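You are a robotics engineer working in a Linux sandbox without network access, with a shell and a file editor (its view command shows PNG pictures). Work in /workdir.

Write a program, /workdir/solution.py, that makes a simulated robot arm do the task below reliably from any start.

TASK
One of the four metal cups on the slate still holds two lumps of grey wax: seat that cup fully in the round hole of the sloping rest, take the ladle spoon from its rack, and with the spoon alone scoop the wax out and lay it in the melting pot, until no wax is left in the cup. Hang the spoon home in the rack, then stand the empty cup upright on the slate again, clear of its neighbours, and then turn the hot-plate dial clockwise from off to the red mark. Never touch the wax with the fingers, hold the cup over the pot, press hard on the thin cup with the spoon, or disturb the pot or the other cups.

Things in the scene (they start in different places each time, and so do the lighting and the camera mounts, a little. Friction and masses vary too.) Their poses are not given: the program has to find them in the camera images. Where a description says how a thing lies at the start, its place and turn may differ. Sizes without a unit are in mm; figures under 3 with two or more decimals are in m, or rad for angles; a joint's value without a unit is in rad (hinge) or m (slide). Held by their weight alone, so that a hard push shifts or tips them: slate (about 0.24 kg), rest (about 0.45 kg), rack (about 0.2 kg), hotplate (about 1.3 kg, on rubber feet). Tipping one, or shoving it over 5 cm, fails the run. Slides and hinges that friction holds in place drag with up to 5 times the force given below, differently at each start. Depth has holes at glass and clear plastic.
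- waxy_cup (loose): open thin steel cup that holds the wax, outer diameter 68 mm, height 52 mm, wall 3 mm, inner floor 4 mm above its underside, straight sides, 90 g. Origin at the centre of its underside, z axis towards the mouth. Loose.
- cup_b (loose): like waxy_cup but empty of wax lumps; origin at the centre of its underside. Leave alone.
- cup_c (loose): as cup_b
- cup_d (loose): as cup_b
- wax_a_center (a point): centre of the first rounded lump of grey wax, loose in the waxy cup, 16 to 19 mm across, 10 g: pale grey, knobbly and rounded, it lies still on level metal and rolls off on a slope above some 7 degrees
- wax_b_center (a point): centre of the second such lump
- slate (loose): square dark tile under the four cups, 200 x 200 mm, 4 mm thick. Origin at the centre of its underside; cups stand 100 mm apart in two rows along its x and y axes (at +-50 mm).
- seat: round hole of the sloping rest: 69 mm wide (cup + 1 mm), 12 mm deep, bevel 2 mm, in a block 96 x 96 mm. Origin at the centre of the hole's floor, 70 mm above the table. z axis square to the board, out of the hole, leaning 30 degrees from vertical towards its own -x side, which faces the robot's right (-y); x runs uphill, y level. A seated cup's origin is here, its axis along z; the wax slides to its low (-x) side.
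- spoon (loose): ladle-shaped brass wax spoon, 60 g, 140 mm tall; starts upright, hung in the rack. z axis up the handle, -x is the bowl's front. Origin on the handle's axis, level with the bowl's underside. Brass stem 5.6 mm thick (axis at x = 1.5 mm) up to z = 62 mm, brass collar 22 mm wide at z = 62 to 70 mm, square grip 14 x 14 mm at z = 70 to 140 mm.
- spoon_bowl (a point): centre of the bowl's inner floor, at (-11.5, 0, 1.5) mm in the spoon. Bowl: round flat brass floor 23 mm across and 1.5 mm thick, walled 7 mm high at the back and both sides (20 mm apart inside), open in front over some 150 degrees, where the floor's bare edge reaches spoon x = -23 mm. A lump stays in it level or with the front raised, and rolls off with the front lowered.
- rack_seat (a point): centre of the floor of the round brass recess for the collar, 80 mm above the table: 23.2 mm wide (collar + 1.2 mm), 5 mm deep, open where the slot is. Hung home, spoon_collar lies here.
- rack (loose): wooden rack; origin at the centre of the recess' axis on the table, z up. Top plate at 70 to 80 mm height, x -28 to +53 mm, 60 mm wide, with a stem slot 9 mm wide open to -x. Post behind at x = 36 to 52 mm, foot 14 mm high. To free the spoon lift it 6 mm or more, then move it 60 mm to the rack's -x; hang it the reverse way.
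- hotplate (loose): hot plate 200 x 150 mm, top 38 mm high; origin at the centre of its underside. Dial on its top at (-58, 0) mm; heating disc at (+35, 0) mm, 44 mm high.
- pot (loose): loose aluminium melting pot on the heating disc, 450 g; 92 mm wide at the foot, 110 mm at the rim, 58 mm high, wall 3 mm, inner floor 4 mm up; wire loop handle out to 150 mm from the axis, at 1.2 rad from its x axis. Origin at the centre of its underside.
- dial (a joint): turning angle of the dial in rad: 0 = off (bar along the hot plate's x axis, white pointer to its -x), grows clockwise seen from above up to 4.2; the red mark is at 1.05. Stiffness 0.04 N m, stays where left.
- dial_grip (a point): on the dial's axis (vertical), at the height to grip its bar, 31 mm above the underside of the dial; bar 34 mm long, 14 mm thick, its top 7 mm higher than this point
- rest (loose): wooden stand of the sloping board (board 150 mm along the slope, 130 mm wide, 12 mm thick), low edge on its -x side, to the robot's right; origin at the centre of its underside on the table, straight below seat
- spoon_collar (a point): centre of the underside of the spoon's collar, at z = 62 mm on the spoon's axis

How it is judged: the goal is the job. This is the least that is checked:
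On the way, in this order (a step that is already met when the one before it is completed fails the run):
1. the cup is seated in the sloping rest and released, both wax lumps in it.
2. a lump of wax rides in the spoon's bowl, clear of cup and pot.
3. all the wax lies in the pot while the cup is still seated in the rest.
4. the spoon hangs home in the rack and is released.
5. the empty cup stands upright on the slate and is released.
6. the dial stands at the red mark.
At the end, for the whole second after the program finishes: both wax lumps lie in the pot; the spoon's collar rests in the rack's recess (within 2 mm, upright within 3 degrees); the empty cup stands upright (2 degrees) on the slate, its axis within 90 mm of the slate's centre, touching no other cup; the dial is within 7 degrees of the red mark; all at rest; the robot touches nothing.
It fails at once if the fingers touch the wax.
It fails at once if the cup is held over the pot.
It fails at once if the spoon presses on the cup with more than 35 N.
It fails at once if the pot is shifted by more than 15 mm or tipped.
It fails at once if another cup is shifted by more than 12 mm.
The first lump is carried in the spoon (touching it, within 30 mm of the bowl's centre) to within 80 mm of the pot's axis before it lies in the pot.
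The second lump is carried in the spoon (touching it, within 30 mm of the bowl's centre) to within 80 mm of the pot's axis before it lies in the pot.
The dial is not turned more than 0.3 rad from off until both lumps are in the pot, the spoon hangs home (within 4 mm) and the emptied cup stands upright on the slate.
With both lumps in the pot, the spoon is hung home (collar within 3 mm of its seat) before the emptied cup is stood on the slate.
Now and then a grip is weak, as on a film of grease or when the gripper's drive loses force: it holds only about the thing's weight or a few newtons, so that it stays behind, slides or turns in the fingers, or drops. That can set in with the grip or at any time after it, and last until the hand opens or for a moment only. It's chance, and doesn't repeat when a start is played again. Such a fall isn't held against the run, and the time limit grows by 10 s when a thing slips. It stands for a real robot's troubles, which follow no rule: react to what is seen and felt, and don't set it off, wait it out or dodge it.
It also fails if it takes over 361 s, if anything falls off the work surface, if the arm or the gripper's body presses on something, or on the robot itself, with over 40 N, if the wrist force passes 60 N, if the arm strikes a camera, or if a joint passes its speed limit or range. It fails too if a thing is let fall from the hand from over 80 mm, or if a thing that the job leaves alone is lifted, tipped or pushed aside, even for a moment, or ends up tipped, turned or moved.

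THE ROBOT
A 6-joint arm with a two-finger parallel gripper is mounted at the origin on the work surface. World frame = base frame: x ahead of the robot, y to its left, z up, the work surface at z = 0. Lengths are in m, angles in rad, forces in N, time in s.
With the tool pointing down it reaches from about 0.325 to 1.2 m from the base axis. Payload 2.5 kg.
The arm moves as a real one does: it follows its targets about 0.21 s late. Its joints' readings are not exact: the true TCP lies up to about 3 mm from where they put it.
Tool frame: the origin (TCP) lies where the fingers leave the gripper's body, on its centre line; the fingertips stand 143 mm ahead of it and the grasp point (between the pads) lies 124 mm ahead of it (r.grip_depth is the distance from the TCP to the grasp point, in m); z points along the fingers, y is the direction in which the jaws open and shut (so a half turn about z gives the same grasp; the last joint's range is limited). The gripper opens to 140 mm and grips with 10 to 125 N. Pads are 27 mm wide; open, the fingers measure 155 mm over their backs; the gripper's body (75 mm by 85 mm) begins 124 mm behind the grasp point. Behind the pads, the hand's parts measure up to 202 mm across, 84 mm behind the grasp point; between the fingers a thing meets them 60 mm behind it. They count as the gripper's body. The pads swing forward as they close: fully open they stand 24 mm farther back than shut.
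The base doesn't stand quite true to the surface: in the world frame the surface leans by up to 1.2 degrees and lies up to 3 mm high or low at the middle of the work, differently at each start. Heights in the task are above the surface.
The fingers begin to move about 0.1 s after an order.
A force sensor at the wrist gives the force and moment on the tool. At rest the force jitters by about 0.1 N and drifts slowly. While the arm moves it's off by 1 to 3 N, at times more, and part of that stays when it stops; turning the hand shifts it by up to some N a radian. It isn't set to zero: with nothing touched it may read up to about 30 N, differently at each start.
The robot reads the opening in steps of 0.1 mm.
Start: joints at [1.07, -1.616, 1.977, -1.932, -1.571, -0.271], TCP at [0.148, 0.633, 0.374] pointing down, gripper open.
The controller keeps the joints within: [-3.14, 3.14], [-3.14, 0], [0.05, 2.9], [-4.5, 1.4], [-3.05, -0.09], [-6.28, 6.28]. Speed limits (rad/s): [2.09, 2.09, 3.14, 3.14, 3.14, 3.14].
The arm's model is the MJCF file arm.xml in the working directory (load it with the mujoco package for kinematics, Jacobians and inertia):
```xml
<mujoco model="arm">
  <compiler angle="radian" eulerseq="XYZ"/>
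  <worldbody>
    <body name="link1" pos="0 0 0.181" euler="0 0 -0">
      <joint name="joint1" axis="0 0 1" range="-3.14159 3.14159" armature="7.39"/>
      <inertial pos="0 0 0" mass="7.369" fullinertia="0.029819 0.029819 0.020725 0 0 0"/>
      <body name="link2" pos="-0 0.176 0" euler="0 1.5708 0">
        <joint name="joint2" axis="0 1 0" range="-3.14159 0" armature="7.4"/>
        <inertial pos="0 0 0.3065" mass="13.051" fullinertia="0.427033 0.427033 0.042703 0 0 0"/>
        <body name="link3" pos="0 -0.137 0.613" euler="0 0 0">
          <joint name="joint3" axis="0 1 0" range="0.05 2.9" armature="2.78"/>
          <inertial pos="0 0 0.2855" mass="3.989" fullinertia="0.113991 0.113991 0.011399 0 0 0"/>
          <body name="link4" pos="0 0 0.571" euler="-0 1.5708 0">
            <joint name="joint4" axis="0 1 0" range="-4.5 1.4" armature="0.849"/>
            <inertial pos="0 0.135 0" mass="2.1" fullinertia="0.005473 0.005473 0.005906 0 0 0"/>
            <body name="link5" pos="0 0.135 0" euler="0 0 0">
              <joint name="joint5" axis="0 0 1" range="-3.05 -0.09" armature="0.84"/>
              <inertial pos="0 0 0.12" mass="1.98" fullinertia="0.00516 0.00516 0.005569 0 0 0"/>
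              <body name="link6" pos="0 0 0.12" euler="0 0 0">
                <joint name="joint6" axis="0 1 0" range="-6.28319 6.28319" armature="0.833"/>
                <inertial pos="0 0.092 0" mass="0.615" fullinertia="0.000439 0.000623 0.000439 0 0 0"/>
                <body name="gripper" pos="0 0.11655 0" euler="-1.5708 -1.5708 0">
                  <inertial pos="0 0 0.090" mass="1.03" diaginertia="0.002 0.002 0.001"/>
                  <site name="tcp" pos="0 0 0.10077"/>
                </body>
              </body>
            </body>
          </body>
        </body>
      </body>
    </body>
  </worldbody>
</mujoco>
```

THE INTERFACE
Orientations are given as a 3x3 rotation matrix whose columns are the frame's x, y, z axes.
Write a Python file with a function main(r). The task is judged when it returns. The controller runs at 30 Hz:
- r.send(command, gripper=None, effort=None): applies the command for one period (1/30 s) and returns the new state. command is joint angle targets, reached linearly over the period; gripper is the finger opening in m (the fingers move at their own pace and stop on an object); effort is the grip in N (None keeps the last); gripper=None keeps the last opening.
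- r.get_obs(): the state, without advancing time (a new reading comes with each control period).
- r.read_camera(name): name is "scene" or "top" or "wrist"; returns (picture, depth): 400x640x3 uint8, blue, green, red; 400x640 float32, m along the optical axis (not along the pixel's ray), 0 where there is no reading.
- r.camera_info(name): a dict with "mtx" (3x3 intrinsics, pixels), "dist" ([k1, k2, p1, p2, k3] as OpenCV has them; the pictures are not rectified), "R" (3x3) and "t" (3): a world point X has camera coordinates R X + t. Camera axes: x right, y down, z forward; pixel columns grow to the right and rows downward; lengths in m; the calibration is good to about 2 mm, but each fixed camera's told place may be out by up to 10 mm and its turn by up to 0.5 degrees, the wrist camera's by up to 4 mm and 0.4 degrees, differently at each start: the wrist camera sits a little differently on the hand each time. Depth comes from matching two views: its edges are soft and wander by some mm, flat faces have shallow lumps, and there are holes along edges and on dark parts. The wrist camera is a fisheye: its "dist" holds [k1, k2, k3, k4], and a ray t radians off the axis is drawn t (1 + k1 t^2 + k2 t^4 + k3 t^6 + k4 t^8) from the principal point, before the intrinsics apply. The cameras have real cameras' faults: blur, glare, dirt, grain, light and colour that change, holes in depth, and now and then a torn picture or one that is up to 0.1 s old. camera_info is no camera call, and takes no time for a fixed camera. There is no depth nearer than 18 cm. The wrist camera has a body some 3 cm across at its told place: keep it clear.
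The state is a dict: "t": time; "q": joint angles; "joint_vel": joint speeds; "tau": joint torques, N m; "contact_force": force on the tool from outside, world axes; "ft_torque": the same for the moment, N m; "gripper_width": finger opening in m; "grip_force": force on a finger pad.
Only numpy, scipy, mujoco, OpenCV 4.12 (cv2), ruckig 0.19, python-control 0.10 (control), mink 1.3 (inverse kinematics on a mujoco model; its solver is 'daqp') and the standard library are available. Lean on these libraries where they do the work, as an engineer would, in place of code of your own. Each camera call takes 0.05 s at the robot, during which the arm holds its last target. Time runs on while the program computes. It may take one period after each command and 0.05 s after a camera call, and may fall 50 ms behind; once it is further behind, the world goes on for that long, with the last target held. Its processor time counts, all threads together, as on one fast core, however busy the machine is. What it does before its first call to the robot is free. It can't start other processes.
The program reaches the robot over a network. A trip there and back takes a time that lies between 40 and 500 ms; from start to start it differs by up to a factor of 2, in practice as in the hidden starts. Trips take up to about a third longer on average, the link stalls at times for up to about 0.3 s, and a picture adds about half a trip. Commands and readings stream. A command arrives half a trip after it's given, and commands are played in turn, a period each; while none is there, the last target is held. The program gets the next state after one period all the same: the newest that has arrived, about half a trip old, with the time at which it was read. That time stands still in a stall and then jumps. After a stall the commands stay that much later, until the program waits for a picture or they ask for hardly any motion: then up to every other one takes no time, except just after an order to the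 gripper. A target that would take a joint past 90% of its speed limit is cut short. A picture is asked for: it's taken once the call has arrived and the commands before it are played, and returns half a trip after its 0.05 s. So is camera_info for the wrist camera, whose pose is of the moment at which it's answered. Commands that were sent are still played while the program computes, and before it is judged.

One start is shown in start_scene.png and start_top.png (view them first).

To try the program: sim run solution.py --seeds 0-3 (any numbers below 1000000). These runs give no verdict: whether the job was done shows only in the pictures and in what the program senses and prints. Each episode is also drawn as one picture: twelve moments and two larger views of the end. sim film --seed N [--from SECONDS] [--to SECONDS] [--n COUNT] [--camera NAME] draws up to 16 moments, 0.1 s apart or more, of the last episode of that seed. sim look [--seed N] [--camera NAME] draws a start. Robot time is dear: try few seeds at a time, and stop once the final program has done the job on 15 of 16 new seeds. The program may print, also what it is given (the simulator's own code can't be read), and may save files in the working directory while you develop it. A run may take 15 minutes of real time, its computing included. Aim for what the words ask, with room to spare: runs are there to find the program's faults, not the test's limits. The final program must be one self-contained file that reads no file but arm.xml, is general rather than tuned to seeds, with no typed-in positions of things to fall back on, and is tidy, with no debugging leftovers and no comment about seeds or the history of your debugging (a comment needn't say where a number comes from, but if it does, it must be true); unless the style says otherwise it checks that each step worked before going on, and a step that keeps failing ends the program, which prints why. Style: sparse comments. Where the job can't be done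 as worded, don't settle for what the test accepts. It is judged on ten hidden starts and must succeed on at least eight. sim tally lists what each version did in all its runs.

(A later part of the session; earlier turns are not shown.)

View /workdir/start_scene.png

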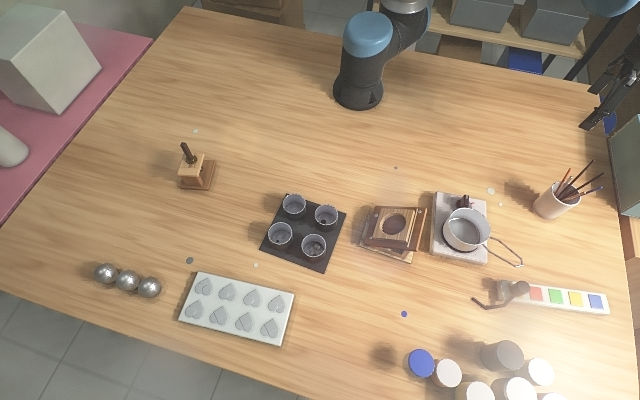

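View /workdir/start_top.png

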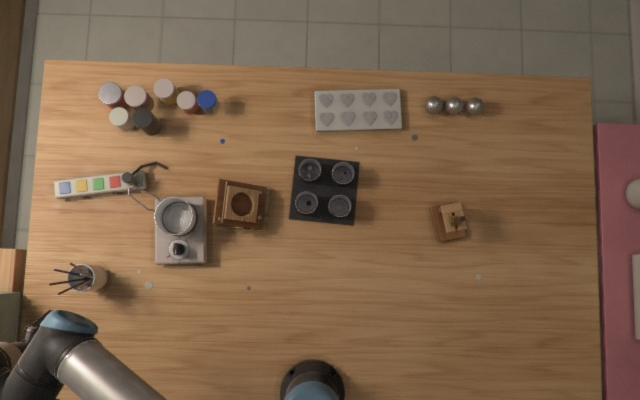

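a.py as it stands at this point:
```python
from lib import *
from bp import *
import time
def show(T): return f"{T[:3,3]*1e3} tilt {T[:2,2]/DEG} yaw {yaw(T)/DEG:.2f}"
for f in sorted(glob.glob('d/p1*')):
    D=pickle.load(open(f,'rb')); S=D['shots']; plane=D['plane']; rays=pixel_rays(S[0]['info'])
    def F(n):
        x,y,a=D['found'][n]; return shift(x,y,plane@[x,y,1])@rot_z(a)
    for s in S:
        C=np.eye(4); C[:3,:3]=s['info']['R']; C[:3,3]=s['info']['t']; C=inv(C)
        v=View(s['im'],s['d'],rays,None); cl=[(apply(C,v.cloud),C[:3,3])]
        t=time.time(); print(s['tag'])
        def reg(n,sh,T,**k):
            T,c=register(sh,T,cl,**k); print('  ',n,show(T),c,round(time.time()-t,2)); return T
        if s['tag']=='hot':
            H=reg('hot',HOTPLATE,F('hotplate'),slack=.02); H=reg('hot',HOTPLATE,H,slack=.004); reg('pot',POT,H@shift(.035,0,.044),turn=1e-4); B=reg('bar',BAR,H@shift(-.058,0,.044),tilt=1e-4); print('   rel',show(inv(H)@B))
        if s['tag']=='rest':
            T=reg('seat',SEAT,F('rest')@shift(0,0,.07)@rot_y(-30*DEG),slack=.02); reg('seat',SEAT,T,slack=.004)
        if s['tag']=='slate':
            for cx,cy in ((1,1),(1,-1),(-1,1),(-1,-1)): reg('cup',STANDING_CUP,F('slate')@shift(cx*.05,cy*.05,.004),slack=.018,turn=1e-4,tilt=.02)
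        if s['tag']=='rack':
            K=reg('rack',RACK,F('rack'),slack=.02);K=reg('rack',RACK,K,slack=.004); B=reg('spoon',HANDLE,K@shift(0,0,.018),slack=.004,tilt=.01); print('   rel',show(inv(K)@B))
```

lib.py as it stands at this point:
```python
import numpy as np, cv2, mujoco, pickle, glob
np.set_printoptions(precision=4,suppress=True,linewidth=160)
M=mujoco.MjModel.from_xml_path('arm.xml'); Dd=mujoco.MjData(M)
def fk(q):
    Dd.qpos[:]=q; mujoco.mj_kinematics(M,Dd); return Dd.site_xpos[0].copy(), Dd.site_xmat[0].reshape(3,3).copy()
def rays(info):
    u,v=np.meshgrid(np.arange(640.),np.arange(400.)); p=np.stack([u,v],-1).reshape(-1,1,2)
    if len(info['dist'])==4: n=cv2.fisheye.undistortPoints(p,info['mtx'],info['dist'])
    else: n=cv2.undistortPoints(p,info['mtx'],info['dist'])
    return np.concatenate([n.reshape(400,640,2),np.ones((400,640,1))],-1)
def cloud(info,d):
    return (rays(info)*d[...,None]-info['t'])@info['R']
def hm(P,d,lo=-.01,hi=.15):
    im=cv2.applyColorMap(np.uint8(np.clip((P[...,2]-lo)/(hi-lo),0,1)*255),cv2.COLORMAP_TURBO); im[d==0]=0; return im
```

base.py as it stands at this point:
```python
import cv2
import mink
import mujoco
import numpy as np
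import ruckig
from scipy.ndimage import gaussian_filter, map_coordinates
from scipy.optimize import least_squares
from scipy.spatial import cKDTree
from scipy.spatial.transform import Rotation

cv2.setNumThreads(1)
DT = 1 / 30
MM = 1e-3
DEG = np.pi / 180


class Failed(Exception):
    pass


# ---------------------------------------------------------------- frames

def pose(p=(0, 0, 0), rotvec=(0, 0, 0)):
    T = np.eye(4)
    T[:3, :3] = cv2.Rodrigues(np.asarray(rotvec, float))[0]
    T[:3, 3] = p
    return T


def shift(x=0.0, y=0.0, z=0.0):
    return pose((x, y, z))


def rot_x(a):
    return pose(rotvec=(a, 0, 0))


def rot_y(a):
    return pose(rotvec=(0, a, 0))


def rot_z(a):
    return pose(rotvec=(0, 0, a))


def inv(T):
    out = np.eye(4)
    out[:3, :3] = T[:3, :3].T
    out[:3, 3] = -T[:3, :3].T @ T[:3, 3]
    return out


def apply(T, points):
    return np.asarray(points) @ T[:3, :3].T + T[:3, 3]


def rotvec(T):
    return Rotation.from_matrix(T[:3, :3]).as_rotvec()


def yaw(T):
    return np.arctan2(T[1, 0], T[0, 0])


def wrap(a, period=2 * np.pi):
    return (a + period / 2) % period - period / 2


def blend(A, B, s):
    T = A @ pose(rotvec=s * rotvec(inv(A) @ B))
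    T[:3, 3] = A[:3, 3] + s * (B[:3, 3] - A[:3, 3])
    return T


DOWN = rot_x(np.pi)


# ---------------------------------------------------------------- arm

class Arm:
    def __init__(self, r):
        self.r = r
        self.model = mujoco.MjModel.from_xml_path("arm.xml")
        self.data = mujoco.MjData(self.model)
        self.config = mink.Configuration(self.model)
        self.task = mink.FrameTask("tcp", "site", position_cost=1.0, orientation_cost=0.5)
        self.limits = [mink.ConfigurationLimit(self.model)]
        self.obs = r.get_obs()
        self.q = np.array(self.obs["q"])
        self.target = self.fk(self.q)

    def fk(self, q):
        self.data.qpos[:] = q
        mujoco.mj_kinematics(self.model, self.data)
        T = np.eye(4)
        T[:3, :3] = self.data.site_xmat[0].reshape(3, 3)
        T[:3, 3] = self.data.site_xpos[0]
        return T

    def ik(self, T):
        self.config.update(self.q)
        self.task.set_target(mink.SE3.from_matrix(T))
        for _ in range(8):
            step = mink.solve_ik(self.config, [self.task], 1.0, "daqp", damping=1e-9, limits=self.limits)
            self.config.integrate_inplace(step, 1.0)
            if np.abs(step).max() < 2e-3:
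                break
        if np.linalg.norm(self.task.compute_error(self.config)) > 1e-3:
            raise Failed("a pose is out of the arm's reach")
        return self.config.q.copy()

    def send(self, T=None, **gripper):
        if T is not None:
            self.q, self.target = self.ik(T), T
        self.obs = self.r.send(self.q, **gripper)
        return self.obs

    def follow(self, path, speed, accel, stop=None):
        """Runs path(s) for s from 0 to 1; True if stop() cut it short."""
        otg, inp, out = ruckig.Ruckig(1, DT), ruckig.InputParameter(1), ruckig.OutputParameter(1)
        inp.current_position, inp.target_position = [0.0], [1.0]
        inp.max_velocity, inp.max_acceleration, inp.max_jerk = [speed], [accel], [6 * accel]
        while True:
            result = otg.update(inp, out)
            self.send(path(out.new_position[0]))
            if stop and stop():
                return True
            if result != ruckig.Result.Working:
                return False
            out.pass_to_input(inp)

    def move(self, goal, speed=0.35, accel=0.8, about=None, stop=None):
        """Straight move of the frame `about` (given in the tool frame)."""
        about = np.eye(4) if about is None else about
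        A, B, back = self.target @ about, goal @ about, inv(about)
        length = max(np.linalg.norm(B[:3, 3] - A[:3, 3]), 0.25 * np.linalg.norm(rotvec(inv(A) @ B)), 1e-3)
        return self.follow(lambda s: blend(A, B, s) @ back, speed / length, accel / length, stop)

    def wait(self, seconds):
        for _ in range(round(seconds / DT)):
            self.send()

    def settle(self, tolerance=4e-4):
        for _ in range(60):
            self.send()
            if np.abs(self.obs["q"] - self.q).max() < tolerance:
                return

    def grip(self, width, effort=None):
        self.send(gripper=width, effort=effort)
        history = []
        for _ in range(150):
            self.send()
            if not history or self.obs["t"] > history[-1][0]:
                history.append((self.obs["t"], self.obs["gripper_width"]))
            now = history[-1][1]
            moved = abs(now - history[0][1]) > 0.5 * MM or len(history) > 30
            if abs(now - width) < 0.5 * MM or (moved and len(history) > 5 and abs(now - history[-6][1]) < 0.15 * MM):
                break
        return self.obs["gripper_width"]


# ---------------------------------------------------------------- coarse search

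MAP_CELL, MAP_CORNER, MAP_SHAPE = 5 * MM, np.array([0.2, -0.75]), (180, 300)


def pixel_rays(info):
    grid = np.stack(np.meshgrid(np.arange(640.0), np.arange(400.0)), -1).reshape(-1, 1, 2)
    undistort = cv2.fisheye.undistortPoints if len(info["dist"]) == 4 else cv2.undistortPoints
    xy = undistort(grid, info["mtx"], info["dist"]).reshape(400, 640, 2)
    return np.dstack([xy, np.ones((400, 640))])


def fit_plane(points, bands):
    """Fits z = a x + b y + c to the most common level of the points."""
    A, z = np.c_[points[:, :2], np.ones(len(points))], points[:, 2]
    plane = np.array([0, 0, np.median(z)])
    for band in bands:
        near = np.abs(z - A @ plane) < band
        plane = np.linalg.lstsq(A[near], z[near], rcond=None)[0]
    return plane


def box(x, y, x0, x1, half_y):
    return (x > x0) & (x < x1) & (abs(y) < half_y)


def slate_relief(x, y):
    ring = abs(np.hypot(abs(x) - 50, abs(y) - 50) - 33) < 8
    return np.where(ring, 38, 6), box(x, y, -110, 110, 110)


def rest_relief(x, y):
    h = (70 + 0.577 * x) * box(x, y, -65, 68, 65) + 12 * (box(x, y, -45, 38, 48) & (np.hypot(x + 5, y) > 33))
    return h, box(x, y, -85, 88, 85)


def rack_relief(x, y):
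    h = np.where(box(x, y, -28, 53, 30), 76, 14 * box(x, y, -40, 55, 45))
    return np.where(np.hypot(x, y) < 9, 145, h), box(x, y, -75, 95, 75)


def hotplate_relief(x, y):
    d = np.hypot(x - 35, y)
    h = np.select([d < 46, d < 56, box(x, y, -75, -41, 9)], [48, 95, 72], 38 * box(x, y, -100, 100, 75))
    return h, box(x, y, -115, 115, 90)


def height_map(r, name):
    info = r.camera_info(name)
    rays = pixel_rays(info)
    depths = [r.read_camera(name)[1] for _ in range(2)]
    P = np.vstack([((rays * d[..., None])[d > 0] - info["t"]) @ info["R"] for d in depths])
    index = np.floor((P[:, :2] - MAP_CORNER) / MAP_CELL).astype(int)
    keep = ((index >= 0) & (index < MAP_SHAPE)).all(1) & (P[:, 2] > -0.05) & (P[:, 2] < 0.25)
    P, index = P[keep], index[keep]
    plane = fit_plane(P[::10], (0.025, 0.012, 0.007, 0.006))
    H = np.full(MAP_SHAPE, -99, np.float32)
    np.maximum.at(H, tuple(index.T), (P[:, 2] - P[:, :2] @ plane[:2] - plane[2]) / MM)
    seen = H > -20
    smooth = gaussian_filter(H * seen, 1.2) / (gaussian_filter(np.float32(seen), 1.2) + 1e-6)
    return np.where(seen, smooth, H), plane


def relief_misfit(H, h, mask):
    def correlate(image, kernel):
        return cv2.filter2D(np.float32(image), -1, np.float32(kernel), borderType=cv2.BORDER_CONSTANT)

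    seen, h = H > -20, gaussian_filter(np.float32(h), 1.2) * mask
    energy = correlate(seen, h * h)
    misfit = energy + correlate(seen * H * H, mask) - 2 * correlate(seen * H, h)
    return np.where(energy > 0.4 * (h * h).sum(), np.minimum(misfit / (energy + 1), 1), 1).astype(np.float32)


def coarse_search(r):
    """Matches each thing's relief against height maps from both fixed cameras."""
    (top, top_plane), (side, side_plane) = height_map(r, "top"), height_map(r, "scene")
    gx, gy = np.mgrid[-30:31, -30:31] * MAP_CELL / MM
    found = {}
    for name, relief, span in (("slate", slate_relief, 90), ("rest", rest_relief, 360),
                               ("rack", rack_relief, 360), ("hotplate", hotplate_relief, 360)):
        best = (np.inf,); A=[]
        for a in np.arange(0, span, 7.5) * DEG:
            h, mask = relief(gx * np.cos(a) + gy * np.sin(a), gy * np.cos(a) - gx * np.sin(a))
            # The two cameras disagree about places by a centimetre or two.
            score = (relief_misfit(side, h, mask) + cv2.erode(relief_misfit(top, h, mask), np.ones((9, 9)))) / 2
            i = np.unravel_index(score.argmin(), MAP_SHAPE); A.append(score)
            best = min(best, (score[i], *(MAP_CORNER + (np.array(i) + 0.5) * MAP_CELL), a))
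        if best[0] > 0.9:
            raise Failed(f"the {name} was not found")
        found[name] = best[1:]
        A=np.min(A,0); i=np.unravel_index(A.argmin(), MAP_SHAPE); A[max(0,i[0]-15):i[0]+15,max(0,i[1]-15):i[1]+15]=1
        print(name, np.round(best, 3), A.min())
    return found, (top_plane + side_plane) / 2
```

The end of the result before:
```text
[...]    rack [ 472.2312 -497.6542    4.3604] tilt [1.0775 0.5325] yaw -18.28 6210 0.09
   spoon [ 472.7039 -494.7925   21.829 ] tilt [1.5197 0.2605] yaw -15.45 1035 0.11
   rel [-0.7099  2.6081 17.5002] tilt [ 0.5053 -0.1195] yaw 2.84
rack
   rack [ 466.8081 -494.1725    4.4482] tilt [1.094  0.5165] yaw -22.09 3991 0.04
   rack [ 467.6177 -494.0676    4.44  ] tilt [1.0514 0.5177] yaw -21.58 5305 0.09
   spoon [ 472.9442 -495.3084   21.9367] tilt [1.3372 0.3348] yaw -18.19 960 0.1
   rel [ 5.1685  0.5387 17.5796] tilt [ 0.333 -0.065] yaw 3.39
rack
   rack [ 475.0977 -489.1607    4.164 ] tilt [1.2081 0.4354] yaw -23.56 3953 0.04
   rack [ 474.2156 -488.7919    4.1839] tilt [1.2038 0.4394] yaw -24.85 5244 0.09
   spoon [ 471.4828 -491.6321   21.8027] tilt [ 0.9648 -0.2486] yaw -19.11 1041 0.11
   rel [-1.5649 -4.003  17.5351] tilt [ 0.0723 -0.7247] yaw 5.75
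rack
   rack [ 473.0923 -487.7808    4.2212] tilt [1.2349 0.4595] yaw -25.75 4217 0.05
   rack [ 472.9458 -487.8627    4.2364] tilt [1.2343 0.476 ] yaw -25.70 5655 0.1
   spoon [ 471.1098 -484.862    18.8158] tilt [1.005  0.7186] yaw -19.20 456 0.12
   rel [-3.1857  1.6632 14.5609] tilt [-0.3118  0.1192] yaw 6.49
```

```bash
cd /workdir; cat > job.py <<'E'


def find_lumps(points, floor, reach):
    """Centres of the lumps among points given in the frame of a round vessel."""
    height = points[:, 2] - floor
    P = points[(radius(points) < reach) & (height > 8 * MM) & (height < 30 * MM)]
    lumps = []
    while len(P) > 40 and len(lumps) < 2:
        crowd = cKDTree(P).query_ball_point(P, 7 * MM, return_length=True)
        centre = P[crowd.argmax()]
        for _ in range(4):
            near = np.linalg.norm(P - centre, axis=1) < 10 * MM
            centre = P[near].mean(0)
        if near.sum() < 40:
            break
        fit = least_squares(lambda c: (np.linalg.norm(P[near] - c, axis=1) - LUMP_RADIUS) / MM,
                            centre - (0, 0, 6 * MM), loss="soft_l1", x_scale=MM)
        if np.median(abs(fit.fun)) < 1.2:
            lumps.append(fit.x)
        P = P[~near & (np.linalg.norm(P - fit.x, axis=1) > LUMP_RADIUS + 2.5 * MM)]
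    return lumps


def show(T): return f"{np.round(T[:3,3]*1e3,1)} tilt {np.round(T[:2,2]/DEG,2)} yaw {yaw(T)/DEG:.2f}"

# ---------------------------------------------------------------- the job

LUMP_RADIUS = 8.7 * MM
SLOPE = 30 * DEG
RED_MARK = 1.05
SEAT_IN_REST = shift(z=70 * MM) @ rot_y(-SLOPE)
SPOON_IN_RACK = shift(z=18 * MM)
DIAL_IN_HOTPLATE = shift(-58 * MM, 0, 44 * MM)
SPOON_EDGE = shift(-23 * MM)
# Tool poses: pointing down, with the camera on the -x side of the thing.
HAND = rot_z(np.pi) @ DOWN
CUP_GRIP = shift(z=162 * MM) @ HAND
SPOON_GRIP = shift(z=224 * MM) @ HAND
DIAL_GRIP = shift(z=166 * MM) @ DOWN
TRAVEL_HEIGHT = 0.33


def headed(T, direction):
    """T turned about its own z axis until its x axis points along a direction."""
    d = T[:3, :3].T @ direction
    return T @ rot_z(np.arctan2(d[1], d[0]))


def lean(A, B):
    return np.arccos(np.clip(A[:3, 2] @ B[:3, 2], -1, 1))


def distance(A, B):
    return np.linalg.norm(A[:3, 3] - B[:3, 3])


class Job:
    def __init__(self, r):
        self.r = r
        self.arm = Arm(r)
        info = r.camera_info("wrist")
        self.rays = np.float32(pixel_rays(info))
        extrinsic = np.vstack([np.c_[info["R"], info["t"]], [0, 0, 0, 1]])
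        self.mount = inv(self.arm.target) @ inv(extrinsic)
        found, plane = coarse_search(r)
        at = {name: shift(x, y, plane @ (x, y, 1)) @ rot_z(a) for name, (x, y, a) in found.items()}
        self.slate, self.rack, self.hotplate = at["slate"], at["rack"], at["hotplate"]
        self.seat = at["rest"] @ SEAT_IN_REST

    def say(self, *text):
        print(f"[{self.arm.obs['t']:5.1f} s]", *text)

    # ------------------------------------------------------------ seeing

    def look(self, tool=None):
        if tool is not None:
            self.arm.move(tool)
        self.arm.settle()
        picture, depth = self.r.read_camera("wrist")
        return View(picture, depth, self.rays, self.arm.fk(self.arm.send()["q"]))

    def clouds(self, *views):
        cameras = [view.tool @ self.mount for view in views]
        return [(apply(C, view.cloud), C[:3, 3]) for C, view in zip(cameras, views)]

    def points(self, view, frame):
        return apply(inv(frame) @ view.tool @ self.mount, view.cloud)

    def overhead(self, T, height):
        """The tool pose that puts the camera on the z axis of T."""
        return T @ shift(z=height) @ HAND @ shift(*-self.mount[:3, 3] + (12 * MM, 0, 0))

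    def from_corners(self, T, height, tilt):
        """Two slanting views of T from its -x side, which show its walls."""
        views = []
        for side in (1, -1):
            views.append(self.look(self.overhead(T @ pose(rotvec=np.array([side, -1, 0]) * tilt), height)))
        return views

    def travel(self, goal, height=TRAVEL_HEIGHT):
        arm = self.arm
        if arm.target[2, 3] < height - 0.01:
            arm.move(shift(z=height - arm.target[2, 3]) @ arm.target)
        arm.move(shift(z=max(0, height - goal[2, 3])) @ goal)

    def fit_cups(self, view):
        clouds = self.clouds(view)
        spots = [shift(x * MM, y * MM, 4 * MM) for x in (-50, 50) for y in (-50, 50)]
        group = np.vstack([placed(spot, CUP[::3]) for spot in spots])
        self.slate = register(group, self.slate, clouds, 20 * MM, tilt=0.002)[0]
        return [register(STANDING_CUP, self.slate @ spot, clouds, turn=1e-4) for spot in spots]

    def calibrate(self, sightings):
        """Corrects the camera's mount so that landmarks seen from several tool poses coincide."""
        def residuals(x):
            mount, rows = self.mount @ pose(x[:3] * MM, x[3:] * DEG), [x[:3] / 15, x[3:] / 1.5]
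            for group in sightings:
                P = np.array([apply(tool @ mount, marks) for tool, marks in group]) / MM
                rows.append((P - P.mean(0)).ravel())
            return np.concatenate(rows)

        fit = least_squares(residuals, np.zeros(6), loss="soft_l1", f_scale=0.5)
        self.mount = self.mount @ pose(fit.x[:3] * MM, fit.x[3:] * DEG)
        self.say('calib', np.round(fit.x,2), np.round(self.mount[:3,3]*1e3,2), 'rms', fit.fun[6:].std(), abs(fit.fun[6:]).max())

    def sighting(self, view, T, marks):
        return view.tool, apply(inv(view.tool @ self.mount) @ T, np.array(marks) * MM)

    def survey(self):
        self.travel(shift(*self.hotplate[:3, 3] + (0, 0, 0.36)) @ rot_z(yaw(self.hotplate)) @ DOWN)
        hot = self.look()
        square = [(x, y, 0) for x in (-40, 40) for y in (-40, 40)]
        seat_marks, cup_marks, slate_views = [], [], []
        for tilt in (45 * DEG, 0):
            view = self.look(self.overhead(self.seat @ rot_y(tilt), 0.33))
            self.seat = register(SEAT, self.seat, self.clouds(view), 20 * MM)[0]
            self.seat, n = register(SEAT, self.seat, self.clouds(view), 3 * MM)
            self.say('seat',show(self.seat),n)
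            seat_marks.append(self.sighting(view, self.seat, square))
        seat_view = view
        for turn in (0, 90, 180):
            heading = yaw(self.seat) + turn * DEG
            view = self.look(shift(*self.slate[:3, 3] + (0, 0, 0.26)) @ rot_z(heading) @ shift(25 * MM) @ HAND)
            cups = self.fit_cups(view)
            self.say([n for _, n in cups])
            marks = np.vstack([apply(T, [(0, 0, 30 * MM)]) for T, _ in cups]) / MM
            cup_marks.append(self.sighting(view, np.eye(4), marks))
            slate_views.append(view)
        self.calibrate([seat_marks, cup_marks])
        self.seat = register(SEAT, self.seat, self.clouds(seat_view), 6 * MM)[0]
        self.pot = register(POT, self.hotplate @ shift(35 * MM, 0, 44 * MM), self.clouds(hot), 20 * MM, 0.002, 1e-4)[0]
        cups = [register(STANDING_CUP, T, self.clouds(*slate_views), 6 * MM, turn=1e-4)[0] for T, _ in cups]
        counts = [sum(len(find_lumps(self.points(v, T), 4 * MM, 29 * MM)) for v in slate_views) for T in cups]
        self.say('counts',counts, 'pot',show(self.pot),'seat',show(self.seat))
        for T in cups: print(show(T))
        self.cup = self.place = headed(cups[np.argmax(counts)], self.seat[:3, 0])

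    # ------------------------------------------------------------ handling

    def guarded(self, goal, limit, speed=0.03, about=None):
        """Moves slowly; True if it had to stop because the force changed by more than the limit."""
        arm = self.arm
        arm.settle()
        rest = arm.obs["contact_force"].copy()
        peak=[0]
        def pressed():
            peak.append(np.linalg.norm(arm.obs["contact_force"] - rest))
            return np.linalg.norm(arm.obs["contact_force"] - rest) > limit
        stopped = arm.move(goal, speed, 0.2, about, pressed) or arm.settle(stop=pressed)
        if stopped:
            arm.send(arm.fk(arm.obs["q"]))
        self.say('   guarded',stopped,'peak',round(max(peak),1),np.round(arm.obs["contact_force"] - rest,1))
        return stopped

    def close(self, size, effort):
        arm = self.arm
        for width in np.arange(arm.obs["gripper_width"], size - 4 * MM, -1.2 * MM):
            arm.send(gripper=width, effort=effort)
        width = arm.grip(0.0, effort)
        self.say('  closed',width,arm.obs['grip_force'])
        return abs(width - size) < 4 * MM

    def take_cup(self):
        arm = self.arm
        arm.send(gripper=88 * MM)
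        self.travel(self.cup @ shift(z=0.06) @ CUP_GRIP, 0.2)
        arm.move(self.cup @ shift(z=0.035) @ CUP_GRIP)
        self.guarded(self.cup @ CUP_GRIP, 10, 0.06)
        self.close(68 * MM, 30)
        self.held = inv(CUP_GRIP)
        self.guarded(self.cup @ shift(z=0.02) @ CUP_GRIP, 10)
        self.check_cup()

    def check_cup(self):
        view = self.look()
        T, n = register(CUP, view.tool @ self.held, self.clouds(view), 8 * MM, turn=1e-4)
        self.held = inv(view.tool) @ T
        self.say('cup in hand', show(CUP_GRIP @ self.held), n)

    def seat_cup(self):
        arm = self.arm
        self.take_cup()
        arm.move(self.cup @ shift(z=0.09) @ inv(self.held))
        arm.move(self.seat @ shift(-0.04, 0, 0.055) @ inv(self.held), 0.25, 0.5, about=self.held)
        arm.move(self.seat @ shift(z=0.02) @ inv(self.held), 0.15, 0.5)
        self.check_cup()
        arm.move(self.seat @ shift(z=0.014) @ inv(self.held))
        self.guarded(self.seat @ shift(z=0.3 * MM) @ inv(self.held), 8, 0.008)
        arm.grip(88 * MM)
        arm.move(arm.target @ shift(z=-0.06))
        self.see_seated_cup()

    def see_seated_cup(self):
        view = self.look(self.overhead(self.seat, 0.37))
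        clouds = self.clouds(view)
        self.seat, m = register(SEAT, self.seat, clouds, 5 * MM)
        self.cup, n = register(CUP, self.seat, clouds, 5 * MM, turn=1e-4)
        lumps = find_lumps(self.points(view, self.cup), 4 * MM, 29 * MM)
        self.say('seated', show(inv(self.seat) @ self.cup), m, n, show(self.seat), np.round(np.array(lumps) / MM, 1))
        return view, lumps

    def see_rack(self):
        self.travel(self.overhead(self.rack, 0.45), 0.36)
        clouds = self.clouds(*self.from_corners(self.rack @ shift(z=0.08), 0.37, 18 * DEG))
        self.rack = register(RACK, self.rack, clouds, 20 * MM)[0]
        self.rack, n = register(RACK, self.rack, clouds, 3 * MM)
        self.say('rack', show(self.rack), n)
        return clouds

    def take_spoon(self):
        arm = self.arm
        arm.send(gripper=45 * MM)
        clouds = self.see_rack()
        spoon, n = register(SPOON, self.rack @ SPOON_IN_RACK, clouds, 3 * MM, 0.02)
        self.say('spoon', show(inv(self.rack) @ spoon), n)
        arm.move(spoon @ shift(z=0.075) @ SPOON_GRIP)
        self.guarded(spoon @ SPOON_GRIP, 8, 0.08)
        self.close(14 * MM, 60)
        self.held = inv(SPOON_GRIP)
        self.guarded(arm.target @ shift(z=-0.011), 6)
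        self.guarded(shift(*self.rack[:3, 0] * -0.062) @ arm.target, 6, 0.05)
        arm.move(shift(z=0.11) @ arm.target)
        self.check_spoon(self.look())

    def check_spoon(self, view):
        T, n = register(SPOON, view.tool @ self.held, self.clouds(view), 4 * MM, 0.02, 0.002)
        P = self.points(view, T)
        load = ((radius(P, -12.5 * MM) < 8 * MM) & (P[:, 2] > 9 * MM) & (P[:, 2] < 25 * MM)).sum()
        self.say('spoon in hand', show(SPOON_GRIP @ inv(view.tool) @ T), n, 'load', load)
        return load > 40

    def bowl(self, frame, x, y, z, pitch):
        """The tool pose that puts the bowl's front edge at a place, raised in front by the pitch."""
        return frame @ shift(x, y, z) @ rot_y(pitch) @ inv(self.held @ SPOON_EDGE)

    def scoop(self, lumps):
        arm, floor, edge = self.arm, self.cup @ shift(z=4 * MM), self.held @ SPOON_EDGE
        lumps = np.array(lumps)[:, :2]
        target = lumps[abs(lumps[:, 1]).argmin()]
        reach, dip, skim = (31 - 11.5 - 0.7) * MM, -3 * DEG, 0.4 * MM
        bearing = np.clip(np.arctan2(target[1], -target[0]), -35 * DEG, 35 * DEG)
        y = reach * np.sin(bearing)
        end = -reach * np.cos(bearing) - 11.5 * MM
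        start = min(lumps[:, 0].max() + 12.5 * MM, 0.0)
        arm.move(self.bowl(floor, start, y, 0.065, dip))
        arm.move(self.bowl(floor, start, y, 0.022, dip), 0.1)
        self.guarded(self.bowl(floor, start, y, skim, dip), 4, 0.02)
        self.guarded(self.bowl(floor, end, y, skim, dip), 8, 0.008)
        self.look()
        self.guarded(self.bowl(floor, -reach - 11.5 * MM, 0, 0.003, dip), 8, 0.012)
        self.guarded(self.bowl(floor, -reach - 11.5 * MM, 0, 0.039, 47 * DEG), 10, 0.07, about=edge)
        self.look()
        arm.move(self.bowl(floor, -0.027, 0, 0.085, 47 * DEG), 0.06, 0.2)
        return self.check_spoon(self.look())

    def pour(self, spot):
        arm, edge = self.arm, self.held @ SPOON_EDGE
        floor = headed(self.pot, self.seat[:3, 0]) @ shift(z=4 * MM)
        carry = 17 * DEG
        arm.move(shift(z=0.04) @ arm.target, 0.1, 0.3)
        arm.move(self.bowl(floor, -0.018, spot, 0.125, carry), 0.2, 0.3)
        arm.move(self.bowl(floor, -0.018, spot, 0.03, carry), 0.12, 0.3)
        self.guarded(self.bowl(floor, -0.012, spot, 0.005, -25 * DEG), 8, 0.12, about=edge)
        arm.move(self.bowl(floor, 0.0, spot, 0.02, -25 * DEG), 0.05)
        arm.move(self.bowl(floor, -0.005, spot, 0.1, 0), about=edge)
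        view = self.look(self.overhead(floor, 0.42))
        self.check_spoon(view)
        self.pot, n = register(POT, self.pot, self.clouds(view), 5 * MM, turn=1e-4)
        self.say('pot', show(self.pot), n, np.round(np.array(find_lumps(self.points(view, floor), 0, 42 * MM)) / MM, 1))

    def move_wax(self):
        spots = [0.015, -0.015]
        for _ in range(4):
            self.travel(self.overhead(self.seat, 0.42), 0.38)
            view, lumps = self.see_seated_cup()
            self.check_spoon(view)
            if not lumps:
                return
            if self.scoop(lumps):
                self.pour(spots.pop())

    def hang_spoon(self):
        arm = self.arm
        self.see_rack()
        home = self.rack @ SPOON_IN_RACK
        arm.move(home @ shift(-0.062, 0, 0.11) @ inv(self.held))
        arm.move(home @ shift(-0.062, 0, 0.010) @ inv(self.held))
        self.check_spoon(self.look())
        self.guarded(home @ shift(z=0.010) @ inv(self.held), 5, 0.04)
        self.guarded(home @ shift(z=0.5 * MM) @ inv(self.held), 5, 0.008)
        arm.grip(45 * MM)
        arm.move(arm.target @ shift(z=-0.08))
        clouds = self.see_rack()
        spoon, n = register(SPOON, self.rack @ SPOON_IN_RACK, clouds, 3 * MM, 0.02)
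        self.say('spoon', show(inv(self.rack) @ spoon), n)

    def return_cup(self):
        arm = self.arm
        arm.send(gripper=88 * MM)
        self.travel(self.overhead(self.seat, 0.37))
        self.see_seated_cup()
        self.take_cup()
        arm.move(self.seat @ shift(-0.04, 0, 0.055) @ inv(self.held))
        arm.move(self.place @ shift(z=0.09) @ inv(self.held), about=self.held)
        arm.move(self.place @ shift(z=0.012) @ inv(self.held))
        self.check_cup()
        self.guarded(self.place @ shift(z=0.3 * MM) @ inv(self.held), 5, 0.01)
        arm.grip(88 * MM)
        arm.move(arm.target @ shift(z=-0.07))
        view = self.look(self.overhead(self.place, 0.33))
        T, n = register(STANDING_CUP, self.place, self.clouds(view), turn=1e-4)
        self.say('placed', show(inv(self.place) @ T), n)

    def see_dial(self):
        spot = self.hotplate @ shift(-0.04, 0, 0.05)
        clouds = self.clouds(*self.from_corners(spot, 0.36, 18 * DEG))
        self.hotplate = register(HOTPLATE, self.hotplate, clouds, 20 * MM)[0]
        self.hotplate, n = register(HOTPLATE, self.hotplate, clouds, 3 * MM)
        fits = [register(BAR, self.hotplate @ DIAL_IN_HOTPLATE @ rot_z(-a), clouds, 3 * MM, 1e-4, 0.5) for a in (0, 0.5, 1.05)]
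        bar, m = max(fits, key=lambda f: f[1])
        self.say('hot', show(self.hotplate), n, 'bar', show(inv(self.hotplate) @ bar), m)
        return bar

    def turn_dial(self):
        arm = self.arm
        arm.send(gripper=34 * MM)
        self.travel(self.overhead(self.hotplate @ shift(-0.04), 0.42), 0.33)
        bar = self.see_dial()
        grip = DIAL_GRIP @ rot_z(np.pi)
        arm.move(bar @ shift(z=0.05) @ grip)
        self.guarded(bar @ grip, 8, 0.05)
        self.close(14 * MM, 40)
        self.guarded(headed(bar, (self.hotplate @ rot_z(-RED_MARK))[:3, 0]) @ grip, 20, 0.15)
        arm.grip(30 * MM)
        arm.move(arm.target @ shift(z=-0.07))
        self.see_dial()

    def run(self):
        self.survey()
        self.seat_cup()
        self.take_spoon()
        self.move_wax()
        self.hang_spoon()
        self.return_cup()
        self.turn_dial()


def main(r):
    try:
        Job(r).run()
    except Failed as why:
        print("Stopped:", why)
E
python - <<'E'
s=open('base.py').read()
s=s.replace('''    def settle(self, tolerance=4e-4):
        for _ in range(60):
            self.send()
            if np.abs(self.obs["q"] - self.q).max() < tolerance:
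                return
''','''    def settle(self, stop=None):
        for _ in range(45):
            self.send()
            if stop and stop():
                return True
            if np.abs(self.obs["q"] - self.q).max() < 6e-4:
                break
        return False
''')
s=s.replace("h = np.where(box(x, y, -28, 53, 30), 76, 14 * box(x, y, -40, 55, 45))","h = np.where(box(x, y, -29, 54, 31), 78, 14 * box(x, y, -52, 56, 47))")
open('base.py','w').write(s)
E
cat > hooks.py <<'E'


import pickle, os, sys, traceback
_main = main
def main(r):
    REC = {'shots': [], 'log': [], 'fixed': []}
    class W:
        grip_depth = r.grip_depth
        def __init__(s): s.o = None
        def get_obs(s): return r.get_obs()
        def send(s, q, **k):
            s.o = r.send(q, **k); REC['log'].append((np.array(q), k, s.o)); return s.o
        def camera_info(s, n):
            i = r.camera_info(n); REC[n] = i; return i
        def read_camera(s, n):
            im, d = r.read_camera(n)
            if n != 'wrist': REC['fixed'].append((n, im, d))
            else:
                f = sys._getframe(); names = []
                while f: 
                    names.append(f.f_code.co_name)
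                    if isinstance(f.f_locals.get('self'), Job): job = f.f_locals['self']
                    f = f.f_back
                REC['shots'].append(dict(im=im, d=d, q=REC['log'][-1][0], t=s.o['t'], tag='<'.join(names[2:4]),
                    state={k: v.copy() for k, v in vars(job).items() if isinstance(v, np.ndarray) and v.shape == (4, 4)}))
            return im, d
    try: _main(W())
    except Exception: print(traceback.format_exc())
    finally:
        name = f'd/run_{os.getpid()}.pkl'; print('REC', name)
        pickle.dump(REC, open(name, 'wb'))
E
cat base.py perc.py job.py > solution.py; cat solution.py hooks.py > dev.py; time sim run dev.py --seeds 1
```

```text
seed 1: stopped at 175.59 s: the program stopped with an error, or used up its computing time (175.59 s, 5.2 s of it while the program computed)
  peaks (forces smoothed over 0.04 s; joint_speed as a share of its limit): {'wrist_N': 18.55, 'joint_speed': 0.62}
  printed:
    Traceback (most recent call last):
      File "/workdir/dev.py", line 800, in main
        pickle.dump(REC, open(name, 'wb'))
        ~~~~~~~~~~~^^^^^^^^^^^^^^^^^^^^^^^
    OSError: [Errno 27] File too large
    slate [ 0.174  0.538 -0.223  0.131] 0.38747358
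    rest [0.056 0.502 0.027 1.702] 0.1874657
    rack [ 0.114  0.478 -0.498  6.021] 0.2568813
    hotplate [0.1   0.473 0.342 0.131] 0.33913147
    [  8.5 s] seat [504.7  27.7  73. ] tilt [  4.05 -28.24] yaw 96.16 7762
    [ 10.8 s] seat [503.5  27.1  72.2] tilt [  4.04 -28.22] yaw 95.27 6625
    [ 12.9 s] [4255, 3347, 4393, 4376]
    [ 15.8 s] [3739, 3808, 4038, 4208]
    [ 18.6 s] [4200, 3749, 3667, 4061]
    [ 18.6 s] calib [ 2.43 -1.23  0.27  0.01  0.05  0.46] [ 72.93  11.53 -79.99] rms 0.4180506328278478 1.0537036300190294
    [ 18.6 s] counts [0, 6, 0, 0] pot [503.8 350.7  46.2] tilt [0.43 0.06] yaw 7.50 seat [500.4  26.   71.2] tilt [  4.18 -28.15] yaw 96.25
    [ 487.9 -273.3    7.1] tilt [0.94 0.46] yaw 4.51
    [ 480.9 -173.8    6.4] tilt [0.97 0.58] yaw 4.51
    [ 587.4 -266.2    5.3] tilt [1.05 0.4 ] yaw 4.51
    [ 580.3 -166.9    4.6] tilt [1.1  0.57] yaw 4.51
    [ 25.1 s]    guarded False peak 1.0 [ 0.3 -0.3  0. ]
    [ 26.2 s]   closed 0.065856 30.051872081821784
    [ 27.7 s]    guarded False peak 6.2 [-0.3 -0.4 -6.1]
    [ 28.0 s] cup in hand [ 0.7  0.4 -0.5] tilt [-0.13 -0.13] yaw -0.00 4271
    [ 31.7 s] cup in hand [ 0.7  0.2 -0.4] tilt [-0.22 -0.08] yaw -0.00 4744
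    [ 34.7 s]    guarded False peak 0.7 [-0.  -0.2  0. ]
    [ 37.5 s] seated [ 3.2 -3.  -0.1] tilt [ 0.22 -0.29] yaw 0.00 4512 4056 [497.2  21.9  69.3] tilt [  4.17 -28.17] yaw 95.76 [[-20.5  -5.3  13.2]
     [-17.7  11.9  12.4]]
    [ 43.6 s] rack [ 473.3 -491.1    3.5] tilt [ 0.98 -0.05] yaw -18.97 10286
    [ 43.6 s] spoon [-0.3 -0.2 17.7] tilt [0.15 0.14] yaw -1.92 2927
    [ 47.4 s]    guarded False peak 1.1 [-0.  -0.2 -0.2]
    [ 48.7 s]   closed 0.013083 58.19891810417175
    [ 49.8 s]    guarded False peak 2.8 [ 0.4 -0.5 -2. ]
    [ 51.9 s]    guarded False peak 1.3 [ 0.1  0.4 -0.1]
    [ 53.7 s] spoon in hand [ 1.3 -0.2  0.6] tilt [-0.61 -0.28] yaw 0.01 1397 load 0
    [ 57.8 s] seated [ 3.7 -2.6 -0.2] tilt [ 0.02 -0.25] yaw 0.00 4170 3975 [497.7  21.8  69. ] tilt [  4.16 -28.22] yaw 95.95 [[-21.   -5.4  13.6]
     [-18.2  12.6  12.4]]
    [ 57.8 s] spoon in hand [-3.3 -0.1 -0.7] tilt [ 1.34 -0.2 ] yaw 0.01 1593 load 0
    [ 61.5 s]    guarded False peak 0.8 [-0.  -0.3  0.1]
    [ 65.0 s]    guarded True peak 8.2 [-0.9  3.5  7.5]
    [ 66.4 s]    guarded False peak 6.0 [ 0.3 -1.7 -5.4]
    [ 70.6 s]    guarded False peak 2.0 [-0.2 -0.3 -1.6]
    [ 72.8 s] spoon in hand [-3.2 -0.5 -0.6] tilt [1.32 0.22] yaw 0.00 1095 load 392
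    [ 81.1 s]    guarded False peak 2.0 [ 0.  -0.9  1.1]
    [ 84.2 s] spoon in hand [-3.5  0.1 -0.8] tilt [ 1.46 -0.82] yaw 0.01 1622 load 0
    [ 84.2 s] pot [504.7 351.4  46.5] tilt [ 0.73 -0.12] yaw 7.50 3962 [[-37.2  -6.3   9.3]]
    [ 87.8 s] seated [ 3.5 -2.9 -0.2] tilt [ 0.26 -0.22] yaw 0.00 4203 4416 [496.9  18.3  69. ] tilt [  4.01 -28.21] yaw 95.64 [[-22.3   2.1  12.5]]
    [ 87.8 s] spoon in hand [-3.4 -0.  -0.7] tilt [ 1.34 -0.24] yaw 0.00 1653 load 0
    [ 91.7 s]    guarded False peak 2.3 [ 0.3 -0.  -0.1]
    [ 94.7 s]    guarded True peak 8.1 [-0.5  3.4  7.4]
    [ 95.9 s]    guarded False peak 6.4 [ 0.  -1.6 -6.1]
    [100.0 s]    guarded False peak 1.9 [ 0.3  0.3 -1.4]
    [102.3 s] spoon in hand [-3.4 -0.2 -0.7] tilt [ 1.47 -0.21] yaw 0.01 1003 load 386
    [110.6 s]    guarded False peak 2.3 [ 0.1 -0.7  1.1]
    [113.7 s] spoon in hand [-3.2 -0.1 -0.7] tilt [ 1.3  -0.36] yaw 0.01 1504 load 0
    [113.7 s] pot [504.6 352.   46.6] tilt [ 0.69 -0.25] yaw 7.50 3835 [[-38.2  11.9   9. ]
     [-38.2 -11.3   9.4]]
    [117.3 s] seated [ 2.9 -3.5 -0.2] tilt [ 0.14 -0.27] yaw 0.00 4163 4792 [496.5  15.4  69.2] tilt [  4.11 -28.2 ] yaw 96.70 []
    [117.3 s] spoon in hand [-3.5 -0.  -0.8] tilt [ 1.43 -0.2 ] yaw 0.00 1563 load 0
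    [123.5 s] rack [ 468.9 -489.9    3.6] tilt [ 0.97 -0.05] yaw -18.76 9850
    [126.4 s] spoon in hand [-3.3  0.1 -0.7] tilt [ 1.35 -0.42] yaw 0.01 1634 load 0
    [128.8 s]    guarded False peak 1.0 [-0.2 -0.1 -0.3]
    [129.8 s]    guarded True peak 6.2 [-0.4  1.   7.9]
    [136.4 s] rack [ 472.9 -491.4    3.5] tilt [ 0.91 -0.12] yaw -18.81 9598
    [136.4 s] spoon [-0.3 -0.3 18. ] tilt [0.47 0.49] yaw -3.65 2709
    [139.7 s] seated [ 3.8 -2.4 -0.2] tilt [ 0.09 -0.21] yaw 0.00 4511 4728 [497.7  14.7  68.8] tilt [  4.11 -28.2 ] yaw 96.59 []
    [143.2 s]    guarded False peak 0.9 [ 0.5  0.  -0.1]
    [144.3 s]   closed 0.06600299999999999 30.01588301836982
    [145.7 s]    guarded False peak 6.2 [-0.4  1.4 -5.2]
    [146.1 s] cup in hand [ 1.   0.2 -0.9] tilt [-0.12  0.02] yaw 0.00 4956
    [149.5 s] cup in hand [ 1.   0.2 -1. ] tilt [-0.03 -0.07] yaw 0.00 5062
    [151.3 s]    guarded False peak 0.5 [0.1 0.1 0.1]
    [154.0 s] placed [-0.6  0.2  0.3] tilt [-0.14 -0.23] yaw -0.00 4123
    [161.0 s] hot [470.4 345.6   2.9] tilt [ 0.61 -0.41] yaw 7.19 9960 bar [-58.6   0.6  44. ] tilt [0. 0.] yaw 0.15 1842
    [164.7 s]    guarded False peak 0.9 [-0.1  0.3 -0. ]
    [165.8 s]   closed 0.01176 40.15532970428467
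    [170.0 s]    guarded False peak 13.2 [ -3.1 -10.1   7.5]
    [175.5 s] hot [470.3 345.7   2.8] tilt [ 0.55 -0.38] yaw 7.04 9753 bar [-59.    0.2  44. ] tilt [0. 0.] yaw -59.75 1530
    REC d/run_5676.pkl
seed 1 drawn, picture: /workdir/pics/film_5_1.png
1 run

real	3m12.685s
user	0m0.017s
sys	0m0.008s
```

View /workdir/pics/film_5_1.png

```bash
cd /workdir; ls -la d; df -h .
```

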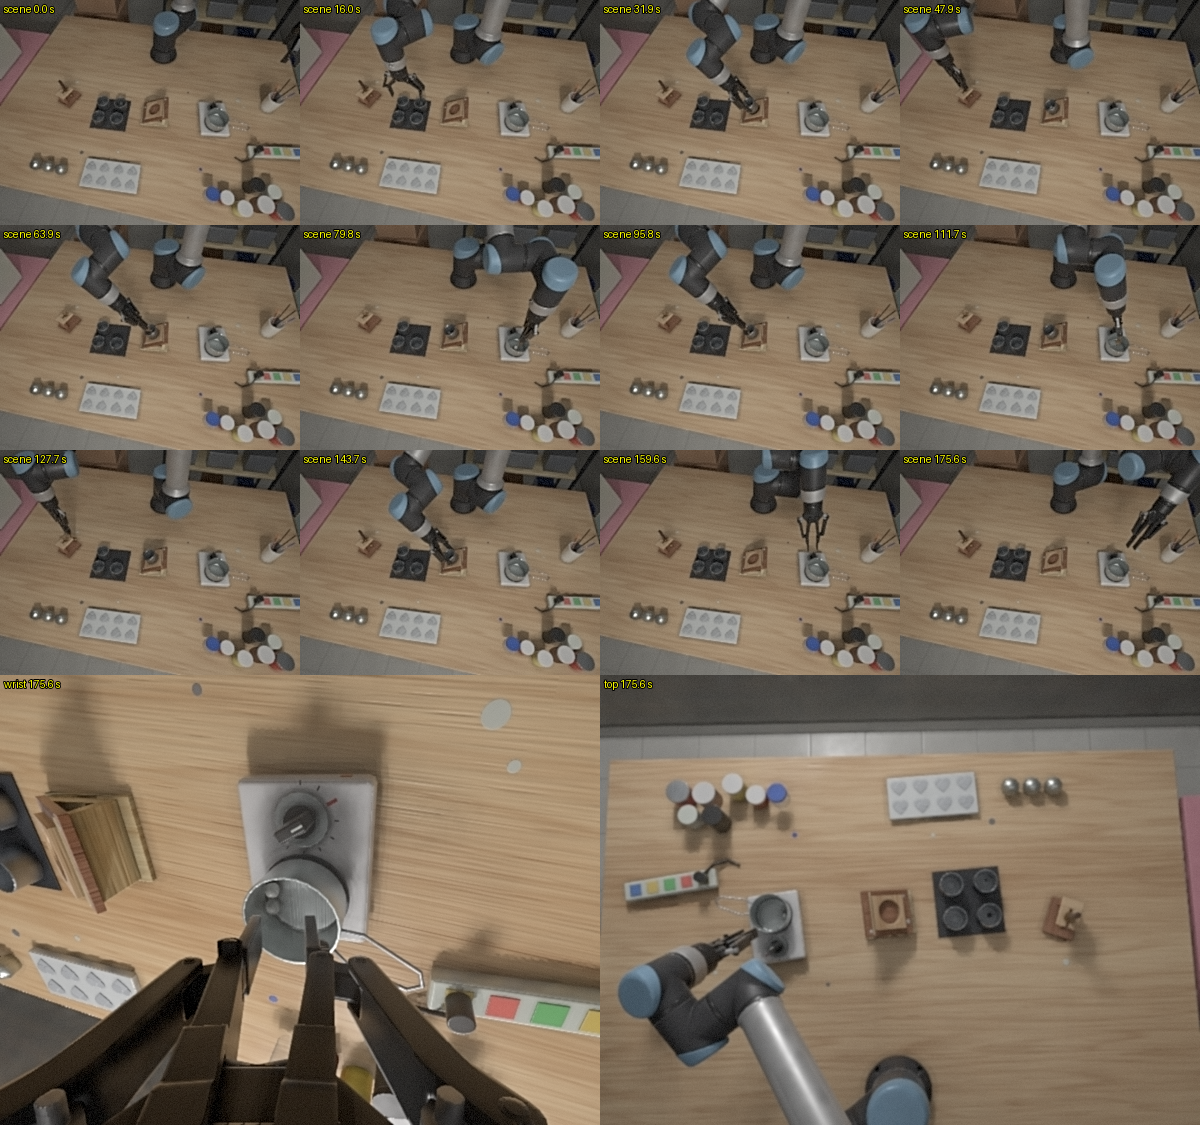

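```text
total 136172
drwxr-xr-x 2 agent agent     4096 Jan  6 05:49 .
drwxr-xr-x 6 agent agent     4096 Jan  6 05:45 ..
-rw-r--r-- 1 agent agent 16130624 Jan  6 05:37 p0_0_1207.pkl
-rw-r--r-- 1 agent agent 16130624 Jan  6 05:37 p0_1_1208.pkl
-rw-r--r-- 1 agent agent 20033606 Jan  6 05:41 p1_2472.pkl
-rw-r--r-- 1 agent agent 20016074 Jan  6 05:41 p1_2473.pkl
-rw-r--r-- 1 agent agent 67108864 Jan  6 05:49 run_5676.pkl
Filesystem      Size  Used Avail Use% Mounted on
/dev/vda        252G  1.9G   80G   3% /
```

```bash
cd /workdir; cat > a.py <<'E'
import pickle
u=pickle._Unpickler(open('d/run_5676.pkl','rb'))
try: u.load()
except Exception as e: print(type(e))
S=[v for v in u.memo.values() if isinstance(v,dict) and 'tag' in v and 'state' in v]
print([(i,s['tag'],round(s['t'])) for i,s in enumerate(S)])
p=pickle.load(open('d/p0_1_1208.pkl','rb'))
pickle.dump(dict(shots=S,wrist=p['wrist_info']),open('d/salv.pkl','wb'))
E
python a.py; rm d/run_5676.pkl
python - <<'E'
s=open('hooks.py').read()
s=s.replace("REC['fixed'].append((n, im, d))","REC['fixed'].append((n, cv2.imencode('.jpg', im)[1], cv2.imencode('.png', np.uint16(np.clip(d, 0, 6) * 1e4))[1]))")
s=s.replace("REC['shots'].append(dict(im=im, d=d,","REC['shots'].append(dict(im=im, d=d,")
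s=s.replace("        name = f'd/run","        for x in REC['shots']: x['im'] = cv2.imencode('.jpg', x['im'])[1]; x['d'] = cv2.imencode('.png', np.uint16(np.clip(x['d'], 0, 6) * 1e4))[1]\n        name = f'd/run")
open('hooks.py','w').write(s)
E
cat > rep.py <<'E'
from lib import *
from solution import *
import matplotlib; matplotlib.use('Agg'); import matplotlib.pyplot as plt
def load(f):
    D=pickle.load(open(f,'rb')); rays=np.float32(pixel_rays(D['wrist']))
    for s in D['shots']:
        if s['im'].ndim<3: s['im']=cv2.imdecode(s['im'],1); s['d']=np.float32(cv2.imdecode(s['d'],-1))/1e4
        T=np.eye(4); T[:3,3],T[:3,:3]=fk(s['q']); s['tool']=T
        s['view']=View(s['im'],s['d'],rays,T)
    return D
def job(s):
    j=Job.__new__(Job); vars(j).update(s['state']); j.say=print; return j
def show(T): return f"{np.round(T[:3,3]*1e3,1)} tilt {np.round(T[:2,2]/DEG,2)} yaw {yaw(T)/DEG:.2f}"
def tri(ax,Q,lim,S=None):
    Q=Q*1e3; Q=Q[(Q[:,0]>lim[0])&(Q[:,0]<lim[1])&(abs(Q[:,1])<lim[2])&(Q[:,2]>lim[3])&(Q[:,2]<lim[4])]
    if S is not None:
        S=S*1e3; ax[1].scatter(S[:,0],S[:,2],s=.2,c='pink'); ax[2].scatter(S[:,1],S[:,2],s=.2,c='pink')
    o=np.argsort(Q[:,2]); ax[0].scatter(Q[o,0],Q[o,1],c=Q[o,2],s=2,cmap='turbo'); ax[1].scatter(Q[:,0],Q[:,2],s=.3); ax[2].scatter(Q[:,1],Q[:,2],s=.3)
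    for a in ax: a.set_aspect('equal'); a.grid(True); a.minorticks_on()
E
```

```text
<class 'EOFError'>
[(0, 'survey<run', 6), (1, 'survey<run', 8), (2, 'survey<run', 10), (3, 'survey<run', 13), (4, 'survey<run', 15), (5, 'survey<run', 18), (6, 'check_cup<take_cup', 28), (7, 'check_cup<seat_cup', 31), (8, 'see_seated_cup<seat_cup', 37), (9, 'from_corners<see_rack', 41), (10, 'from_corners<see_rack', 43), (11, 'take_spoon<run', 53), (12, 'see_seated_cup<move_wax', 57), (13, 'scoop<move_wax', 65), (14, 'scoop<move_wax', 71), (15, 'scoop<move_wax', 73), (16, 'pour<move_wax', 84), (17, 'see_seated_cup<move_wax', 88), (18, 'scoop<move_wax', 95), (19, 'scoop<move_wax', 100), (20, 'scoop<move_wax', 102), (21, 'pour<move_wax', 113), (22, 'see_seated_cup<move_wax', 117), (23, 'from_corners<see_rack', 121), (24, 'from_corners<see_rack', 123), (25, 'hang_spoon<run', 126), (26, 'from_corners<see_rack', 134), (27, 'from_corners<see_rack', 136), (28, 'see_seated_cup<return_cup', 139), (29, 'check_cup<take_cup', 146), (30, 'check_cup<return_cup', 149), (31, 'return_cup<run', 154), (32, 'from_corners<see_dial', 158), (33, 'from_corners<see_dial', 161), (34, 'from_corners<see_dial', 173), (35, 'from_corners<see_dial', 175)]
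```

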